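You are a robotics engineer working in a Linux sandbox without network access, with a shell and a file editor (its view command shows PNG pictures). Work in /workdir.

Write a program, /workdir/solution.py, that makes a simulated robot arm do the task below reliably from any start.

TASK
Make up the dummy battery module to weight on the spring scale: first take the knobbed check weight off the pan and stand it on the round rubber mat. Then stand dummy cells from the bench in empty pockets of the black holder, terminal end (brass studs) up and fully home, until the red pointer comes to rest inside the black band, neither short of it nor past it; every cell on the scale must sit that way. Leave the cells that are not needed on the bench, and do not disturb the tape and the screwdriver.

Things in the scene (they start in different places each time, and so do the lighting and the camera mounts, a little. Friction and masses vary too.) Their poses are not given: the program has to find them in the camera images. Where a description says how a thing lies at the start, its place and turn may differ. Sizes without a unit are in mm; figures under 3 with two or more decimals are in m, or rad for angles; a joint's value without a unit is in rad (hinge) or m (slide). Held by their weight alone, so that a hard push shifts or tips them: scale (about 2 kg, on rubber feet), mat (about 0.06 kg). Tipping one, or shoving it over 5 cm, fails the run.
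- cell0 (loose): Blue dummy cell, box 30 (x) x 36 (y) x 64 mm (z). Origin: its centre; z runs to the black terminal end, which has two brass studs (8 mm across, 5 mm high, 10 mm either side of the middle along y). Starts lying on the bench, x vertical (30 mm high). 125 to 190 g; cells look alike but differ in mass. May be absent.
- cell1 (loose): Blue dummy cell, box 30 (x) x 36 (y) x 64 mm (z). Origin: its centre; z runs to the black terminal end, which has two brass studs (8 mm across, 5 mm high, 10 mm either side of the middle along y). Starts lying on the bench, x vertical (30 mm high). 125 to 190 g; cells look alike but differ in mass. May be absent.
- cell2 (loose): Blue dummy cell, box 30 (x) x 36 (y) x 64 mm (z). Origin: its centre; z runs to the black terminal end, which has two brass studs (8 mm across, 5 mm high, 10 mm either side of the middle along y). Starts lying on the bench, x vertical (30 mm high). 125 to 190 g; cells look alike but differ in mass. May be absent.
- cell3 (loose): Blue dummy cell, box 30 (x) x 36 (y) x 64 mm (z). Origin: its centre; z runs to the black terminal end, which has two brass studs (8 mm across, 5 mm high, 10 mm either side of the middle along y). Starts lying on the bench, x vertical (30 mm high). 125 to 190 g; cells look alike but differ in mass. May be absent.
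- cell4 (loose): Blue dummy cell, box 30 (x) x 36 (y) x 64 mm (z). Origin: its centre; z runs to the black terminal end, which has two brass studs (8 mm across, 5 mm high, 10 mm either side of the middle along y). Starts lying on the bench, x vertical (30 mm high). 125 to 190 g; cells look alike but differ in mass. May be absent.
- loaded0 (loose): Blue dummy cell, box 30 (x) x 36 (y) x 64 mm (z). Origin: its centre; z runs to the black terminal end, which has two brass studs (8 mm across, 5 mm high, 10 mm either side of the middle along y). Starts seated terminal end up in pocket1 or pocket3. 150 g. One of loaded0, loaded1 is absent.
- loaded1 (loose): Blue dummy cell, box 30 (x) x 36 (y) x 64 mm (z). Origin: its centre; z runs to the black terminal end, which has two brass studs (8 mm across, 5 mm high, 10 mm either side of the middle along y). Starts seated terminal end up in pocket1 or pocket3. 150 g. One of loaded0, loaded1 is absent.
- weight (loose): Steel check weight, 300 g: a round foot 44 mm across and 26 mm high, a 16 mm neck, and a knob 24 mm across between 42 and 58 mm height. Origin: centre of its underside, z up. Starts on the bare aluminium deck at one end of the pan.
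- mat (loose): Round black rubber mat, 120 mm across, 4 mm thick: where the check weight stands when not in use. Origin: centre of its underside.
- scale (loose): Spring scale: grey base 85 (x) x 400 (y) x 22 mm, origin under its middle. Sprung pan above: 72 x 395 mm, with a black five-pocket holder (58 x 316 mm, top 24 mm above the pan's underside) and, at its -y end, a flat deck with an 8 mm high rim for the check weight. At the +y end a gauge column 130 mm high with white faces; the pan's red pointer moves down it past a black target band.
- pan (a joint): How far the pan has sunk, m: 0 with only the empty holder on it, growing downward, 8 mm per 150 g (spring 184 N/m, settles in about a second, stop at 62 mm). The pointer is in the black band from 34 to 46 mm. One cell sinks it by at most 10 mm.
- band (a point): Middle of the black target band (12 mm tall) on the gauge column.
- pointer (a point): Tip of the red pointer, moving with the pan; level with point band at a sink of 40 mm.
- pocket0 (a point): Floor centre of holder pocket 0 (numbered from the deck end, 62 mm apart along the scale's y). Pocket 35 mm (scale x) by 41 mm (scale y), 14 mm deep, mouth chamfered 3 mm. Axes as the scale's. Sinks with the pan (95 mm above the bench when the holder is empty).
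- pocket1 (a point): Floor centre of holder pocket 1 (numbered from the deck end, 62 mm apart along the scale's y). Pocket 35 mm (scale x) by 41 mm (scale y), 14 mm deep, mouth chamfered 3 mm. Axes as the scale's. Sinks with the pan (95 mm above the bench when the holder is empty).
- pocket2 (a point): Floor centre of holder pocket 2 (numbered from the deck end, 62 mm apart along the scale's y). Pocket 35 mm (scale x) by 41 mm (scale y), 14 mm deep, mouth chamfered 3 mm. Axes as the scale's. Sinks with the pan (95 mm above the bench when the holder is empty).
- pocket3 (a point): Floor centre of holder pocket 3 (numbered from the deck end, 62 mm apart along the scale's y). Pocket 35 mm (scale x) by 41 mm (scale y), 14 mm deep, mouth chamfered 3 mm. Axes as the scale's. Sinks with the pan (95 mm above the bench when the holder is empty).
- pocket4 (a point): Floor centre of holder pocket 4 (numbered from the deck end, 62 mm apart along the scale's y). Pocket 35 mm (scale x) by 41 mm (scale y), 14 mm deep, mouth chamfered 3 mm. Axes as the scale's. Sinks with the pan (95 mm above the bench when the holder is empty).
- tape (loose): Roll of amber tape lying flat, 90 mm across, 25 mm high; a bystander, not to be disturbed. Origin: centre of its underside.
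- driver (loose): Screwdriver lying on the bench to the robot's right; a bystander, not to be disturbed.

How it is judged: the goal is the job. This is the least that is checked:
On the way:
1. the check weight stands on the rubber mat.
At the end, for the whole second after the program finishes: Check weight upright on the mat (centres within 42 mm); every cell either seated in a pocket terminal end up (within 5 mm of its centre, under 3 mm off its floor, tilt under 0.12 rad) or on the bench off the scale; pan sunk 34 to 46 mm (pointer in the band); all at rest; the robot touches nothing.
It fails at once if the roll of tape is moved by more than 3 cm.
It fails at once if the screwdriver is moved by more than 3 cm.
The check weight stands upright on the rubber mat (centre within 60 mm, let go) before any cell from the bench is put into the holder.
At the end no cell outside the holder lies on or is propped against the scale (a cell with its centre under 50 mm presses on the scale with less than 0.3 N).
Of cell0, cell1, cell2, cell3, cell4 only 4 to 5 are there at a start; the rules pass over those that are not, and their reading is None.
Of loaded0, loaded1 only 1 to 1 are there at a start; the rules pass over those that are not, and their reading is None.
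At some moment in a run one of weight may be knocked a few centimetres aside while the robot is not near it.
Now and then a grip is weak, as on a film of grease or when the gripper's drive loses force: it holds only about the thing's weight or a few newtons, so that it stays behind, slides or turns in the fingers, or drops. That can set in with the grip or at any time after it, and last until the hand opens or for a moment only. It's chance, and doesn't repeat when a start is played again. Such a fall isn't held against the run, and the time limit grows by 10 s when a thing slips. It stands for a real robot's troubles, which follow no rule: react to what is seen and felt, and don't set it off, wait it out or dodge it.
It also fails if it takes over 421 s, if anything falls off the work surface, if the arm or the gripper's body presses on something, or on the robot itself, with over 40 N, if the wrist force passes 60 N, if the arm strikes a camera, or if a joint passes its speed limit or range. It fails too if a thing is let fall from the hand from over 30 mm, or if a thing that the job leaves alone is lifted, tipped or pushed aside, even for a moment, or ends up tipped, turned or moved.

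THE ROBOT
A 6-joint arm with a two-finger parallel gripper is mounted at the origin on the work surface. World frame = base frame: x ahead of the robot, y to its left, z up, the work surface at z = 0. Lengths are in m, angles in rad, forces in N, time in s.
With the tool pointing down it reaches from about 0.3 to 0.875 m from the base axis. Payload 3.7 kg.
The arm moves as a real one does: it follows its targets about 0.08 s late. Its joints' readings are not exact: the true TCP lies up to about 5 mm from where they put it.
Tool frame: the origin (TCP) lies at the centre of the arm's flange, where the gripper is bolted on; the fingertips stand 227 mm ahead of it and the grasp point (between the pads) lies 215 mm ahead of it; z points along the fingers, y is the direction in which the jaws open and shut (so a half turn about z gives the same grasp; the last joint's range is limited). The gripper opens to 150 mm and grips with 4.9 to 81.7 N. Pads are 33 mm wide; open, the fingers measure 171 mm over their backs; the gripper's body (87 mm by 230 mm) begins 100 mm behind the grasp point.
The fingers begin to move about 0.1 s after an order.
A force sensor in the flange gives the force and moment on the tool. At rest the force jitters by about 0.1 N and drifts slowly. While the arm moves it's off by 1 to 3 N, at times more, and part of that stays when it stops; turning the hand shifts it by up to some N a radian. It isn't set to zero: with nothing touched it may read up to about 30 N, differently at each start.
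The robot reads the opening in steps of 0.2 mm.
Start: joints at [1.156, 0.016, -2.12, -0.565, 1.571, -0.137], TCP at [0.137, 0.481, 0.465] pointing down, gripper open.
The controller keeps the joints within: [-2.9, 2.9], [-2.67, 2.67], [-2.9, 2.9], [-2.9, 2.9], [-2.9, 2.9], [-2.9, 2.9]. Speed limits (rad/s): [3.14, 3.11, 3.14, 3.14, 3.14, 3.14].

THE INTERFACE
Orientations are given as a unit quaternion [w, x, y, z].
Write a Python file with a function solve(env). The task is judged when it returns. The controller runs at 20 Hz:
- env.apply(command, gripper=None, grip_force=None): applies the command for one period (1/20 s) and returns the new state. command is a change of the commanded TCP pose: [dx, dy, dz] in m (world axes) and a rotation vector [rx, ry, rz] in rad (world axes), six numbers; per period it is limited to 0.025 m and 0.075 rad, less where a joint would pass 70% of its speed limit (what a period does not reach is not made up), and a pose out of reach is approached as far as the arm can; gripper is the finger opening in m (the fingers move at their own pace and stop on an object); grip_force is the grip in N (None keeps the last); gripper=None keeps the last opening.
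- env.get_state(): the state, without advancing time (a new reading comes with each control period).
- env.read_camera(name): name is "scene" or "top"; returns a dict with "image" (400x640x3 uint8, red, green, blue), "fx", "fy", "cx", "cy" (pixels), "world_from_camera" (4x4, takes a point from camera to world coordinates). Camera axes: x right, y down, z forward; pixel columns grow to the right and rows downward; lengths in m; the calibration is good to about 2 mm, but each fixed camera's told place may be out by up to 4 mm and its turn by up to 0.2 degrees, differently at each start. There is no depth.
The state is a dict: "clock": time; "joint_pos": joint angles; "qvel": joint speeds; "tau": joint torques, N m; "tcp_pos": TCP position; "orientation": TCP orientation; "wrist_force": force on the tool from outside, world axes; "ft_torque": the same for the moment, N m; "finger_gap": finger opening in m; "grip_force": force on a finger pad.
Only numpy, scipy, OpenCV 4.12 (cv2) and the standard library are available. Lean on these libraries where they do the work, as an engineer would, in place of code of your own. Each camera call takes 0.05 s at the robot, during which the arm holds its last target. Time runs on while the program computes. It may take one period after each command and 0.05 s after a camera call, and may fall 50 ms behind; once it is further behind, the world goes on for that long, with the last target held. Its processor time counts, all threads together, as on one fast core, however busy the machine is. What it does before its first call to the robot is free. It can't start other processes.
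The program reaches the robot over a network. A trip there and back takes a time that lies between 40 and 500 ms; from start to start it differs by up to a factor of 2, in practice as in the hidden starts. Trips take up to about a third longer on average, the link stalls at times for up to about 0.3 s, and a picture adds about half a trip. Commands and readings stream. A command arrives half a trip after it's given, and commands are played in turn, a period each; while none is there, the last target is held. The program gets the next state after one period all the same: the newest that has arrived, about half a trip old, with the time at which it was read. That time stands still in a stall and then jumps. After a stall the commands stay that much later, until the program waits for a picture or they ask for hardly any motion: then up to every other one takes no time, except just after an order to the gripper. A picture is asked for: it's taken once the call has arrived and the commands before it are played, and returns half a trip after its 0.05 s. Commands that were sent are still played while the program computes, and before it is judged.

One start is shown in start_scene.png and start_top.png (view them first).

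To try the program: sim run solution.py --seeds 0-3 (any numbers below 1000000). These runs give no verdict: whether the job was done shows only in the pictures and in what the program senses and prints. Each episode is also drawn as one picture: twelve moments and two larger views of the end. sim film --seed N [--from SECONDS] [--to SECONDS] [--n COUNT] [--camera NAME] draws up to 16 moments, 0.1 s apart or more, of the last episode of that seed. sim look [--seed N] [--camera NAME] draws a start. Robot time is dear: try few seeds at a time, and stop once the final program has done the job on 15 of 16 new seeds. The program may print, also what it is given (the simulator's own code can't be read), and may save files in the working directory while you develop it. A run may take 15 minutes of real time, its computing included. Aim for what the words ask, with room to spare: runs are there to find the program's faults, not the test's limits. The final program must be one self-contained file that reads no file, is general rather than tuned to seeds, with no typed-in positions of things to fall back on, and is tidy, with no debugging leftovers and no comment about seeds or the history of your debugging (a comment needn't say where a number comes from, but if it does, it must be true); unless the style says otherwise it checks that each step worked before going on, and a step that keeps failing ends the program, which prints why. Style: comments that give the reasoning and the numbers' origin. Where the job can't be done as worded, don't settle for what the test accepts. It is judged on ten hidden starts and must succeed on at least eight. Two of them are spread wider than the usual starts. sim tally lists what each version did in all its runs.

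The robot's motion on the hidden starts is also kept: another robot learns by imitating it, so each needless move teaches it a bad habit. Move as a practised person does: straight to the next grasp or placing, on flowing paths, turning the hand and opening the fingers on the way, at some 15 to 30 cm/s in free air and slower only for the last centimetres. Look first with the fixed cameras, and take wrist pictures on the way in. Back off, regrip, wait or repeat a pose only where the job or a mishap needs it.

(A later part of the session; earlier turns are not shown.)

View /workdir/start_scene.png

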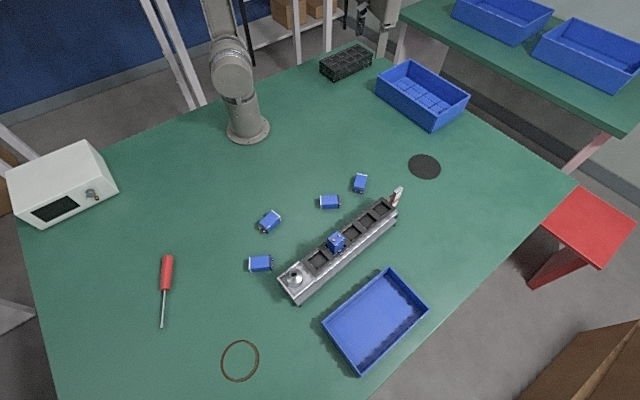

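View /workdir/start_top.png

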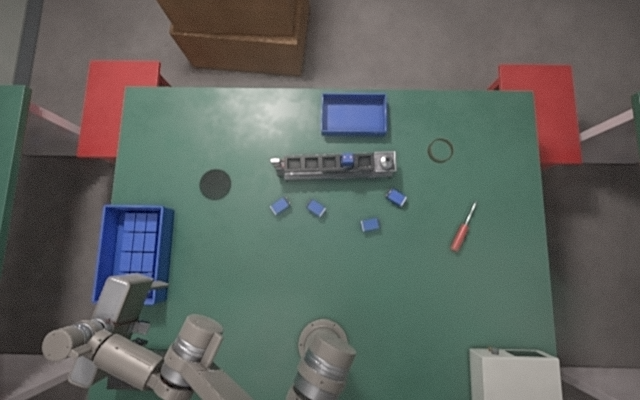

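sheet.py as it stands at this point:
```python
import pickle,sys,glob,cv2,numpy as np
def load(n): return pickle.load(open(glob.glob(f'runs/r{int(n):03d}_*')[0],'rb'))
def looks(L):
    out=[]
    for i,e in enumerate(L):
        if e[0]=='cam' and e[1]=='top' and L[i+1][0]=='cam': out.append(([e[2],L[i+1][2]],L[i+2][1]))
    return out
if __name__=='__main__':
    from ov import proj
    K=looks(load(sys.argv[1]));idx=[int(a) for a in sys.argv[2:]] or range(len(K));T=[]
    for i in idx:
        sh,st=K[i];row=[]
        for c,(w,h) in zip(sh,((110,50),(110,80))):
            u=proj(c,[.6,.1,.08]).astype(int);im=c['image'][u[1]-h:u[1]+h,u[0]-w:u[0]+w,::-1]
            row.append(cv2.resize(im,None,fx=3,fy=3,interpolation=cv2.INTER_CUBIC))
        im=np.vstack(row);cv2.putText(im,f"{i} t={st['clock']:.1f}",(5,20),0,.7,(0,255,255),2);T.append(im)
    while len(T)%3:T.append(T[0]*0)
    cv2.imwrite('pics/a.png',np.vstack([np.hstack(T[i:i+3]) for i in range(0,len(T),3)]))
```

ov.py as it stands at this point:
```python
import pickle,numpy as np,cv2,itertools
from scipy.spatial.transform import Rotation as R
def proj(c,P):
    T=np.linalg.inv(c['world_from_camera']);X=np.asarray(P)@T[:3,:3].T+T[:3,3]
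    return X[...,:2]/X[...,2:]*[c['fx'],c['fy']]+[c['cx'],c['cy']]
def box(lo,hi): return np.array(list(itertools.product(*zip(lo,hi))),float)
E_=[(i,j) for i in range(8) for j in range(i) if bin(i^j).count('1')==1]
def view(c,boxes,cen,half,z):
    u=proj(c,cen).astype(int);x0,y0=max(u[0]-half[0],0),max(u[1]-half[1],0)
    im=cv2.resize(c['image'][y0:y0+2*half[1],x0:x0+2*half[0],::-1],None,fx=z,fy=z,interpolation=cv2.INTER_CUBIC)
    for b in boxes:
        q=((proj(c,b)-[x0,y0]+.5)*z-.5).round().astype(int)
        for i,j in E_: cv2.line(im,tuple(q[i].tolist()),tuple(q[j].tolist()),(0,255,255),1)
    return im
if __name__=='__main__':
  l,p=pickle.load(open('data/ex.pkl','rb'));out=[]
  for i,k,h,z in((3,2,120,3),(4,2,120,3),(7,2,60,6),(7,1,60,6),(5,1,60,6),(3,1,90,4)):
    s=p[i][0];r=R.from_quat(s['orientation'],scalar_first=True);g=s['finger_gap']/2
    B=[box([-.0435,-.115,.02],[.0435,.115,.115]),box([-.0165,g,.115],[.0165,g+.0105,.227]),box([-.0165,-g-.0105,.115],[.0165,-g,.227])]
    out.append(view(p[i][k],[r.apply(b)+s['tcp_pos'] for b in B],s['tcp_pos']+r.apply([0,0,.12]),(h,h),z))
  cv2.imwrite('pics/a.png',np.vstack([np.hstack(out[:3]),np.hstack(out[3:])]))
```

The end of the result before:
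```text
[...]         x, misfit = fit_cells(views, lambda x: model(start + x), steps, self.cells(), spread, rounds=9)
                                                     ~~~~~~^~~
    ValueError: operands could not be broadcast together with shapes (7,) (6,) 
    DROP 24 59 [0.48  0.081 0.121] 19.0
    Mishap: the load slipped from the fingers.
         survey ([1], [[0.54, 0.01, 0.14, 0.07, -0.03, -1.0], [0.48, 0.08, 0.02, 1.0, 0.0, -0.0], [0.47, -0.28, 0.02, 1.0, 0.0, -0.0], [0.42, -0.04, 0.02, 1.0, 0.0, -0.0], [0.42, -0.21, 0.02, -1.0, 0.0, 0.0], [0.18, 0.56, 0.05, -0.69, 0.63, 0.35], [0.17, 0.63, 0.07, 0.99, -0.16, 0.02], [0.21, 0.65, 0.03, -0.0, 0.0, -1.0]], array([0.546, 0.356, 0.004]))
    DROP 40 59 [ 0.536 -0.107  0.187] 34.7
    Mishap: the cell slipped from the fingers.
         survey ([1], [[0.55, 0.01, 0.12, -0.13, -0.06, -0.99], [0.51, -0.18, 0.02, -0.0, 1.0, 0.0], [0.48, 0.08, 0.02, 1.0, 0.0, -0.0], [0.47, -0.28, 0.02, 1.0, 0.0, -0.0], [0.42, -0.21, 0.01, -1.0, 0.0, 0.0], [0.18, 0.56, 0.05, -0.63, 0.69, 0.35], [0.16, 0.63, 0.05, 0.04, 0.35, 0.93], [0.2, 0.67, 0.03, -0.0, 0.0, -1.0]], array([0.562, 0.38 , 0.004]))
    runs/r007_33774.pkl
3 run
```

```bash
cd /workdir; cat > t16.py <<'E'
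from sheet import *
from ov import proj
T=[]
for n,i in((8,2),(7,2),(7,4),(9,2),(9,4)):
    sh,st=looks(load(n))[i];row=[]
    for c,(w,h) in zip(sh,((90,45),(90,75))):
        u=proj(c,[.56,0.0,.05]).astype(int);row.append(cv2.resize(c['image'][u[1]-h:u[1]+h,u[0]-w:u[0]+w,::-1],None,fx=4,fy=4,interpolation=cv2.INTER_CUBIC))
    T.append(np.vstack(row))
T.append(T[0]*0);cv2.imwrite('pics/a.png',np.vstack([np.hstack(T[:3]),np.hstack(T[3:])]))
E
python3 t16.py
```

View /workdir/pics/a.png

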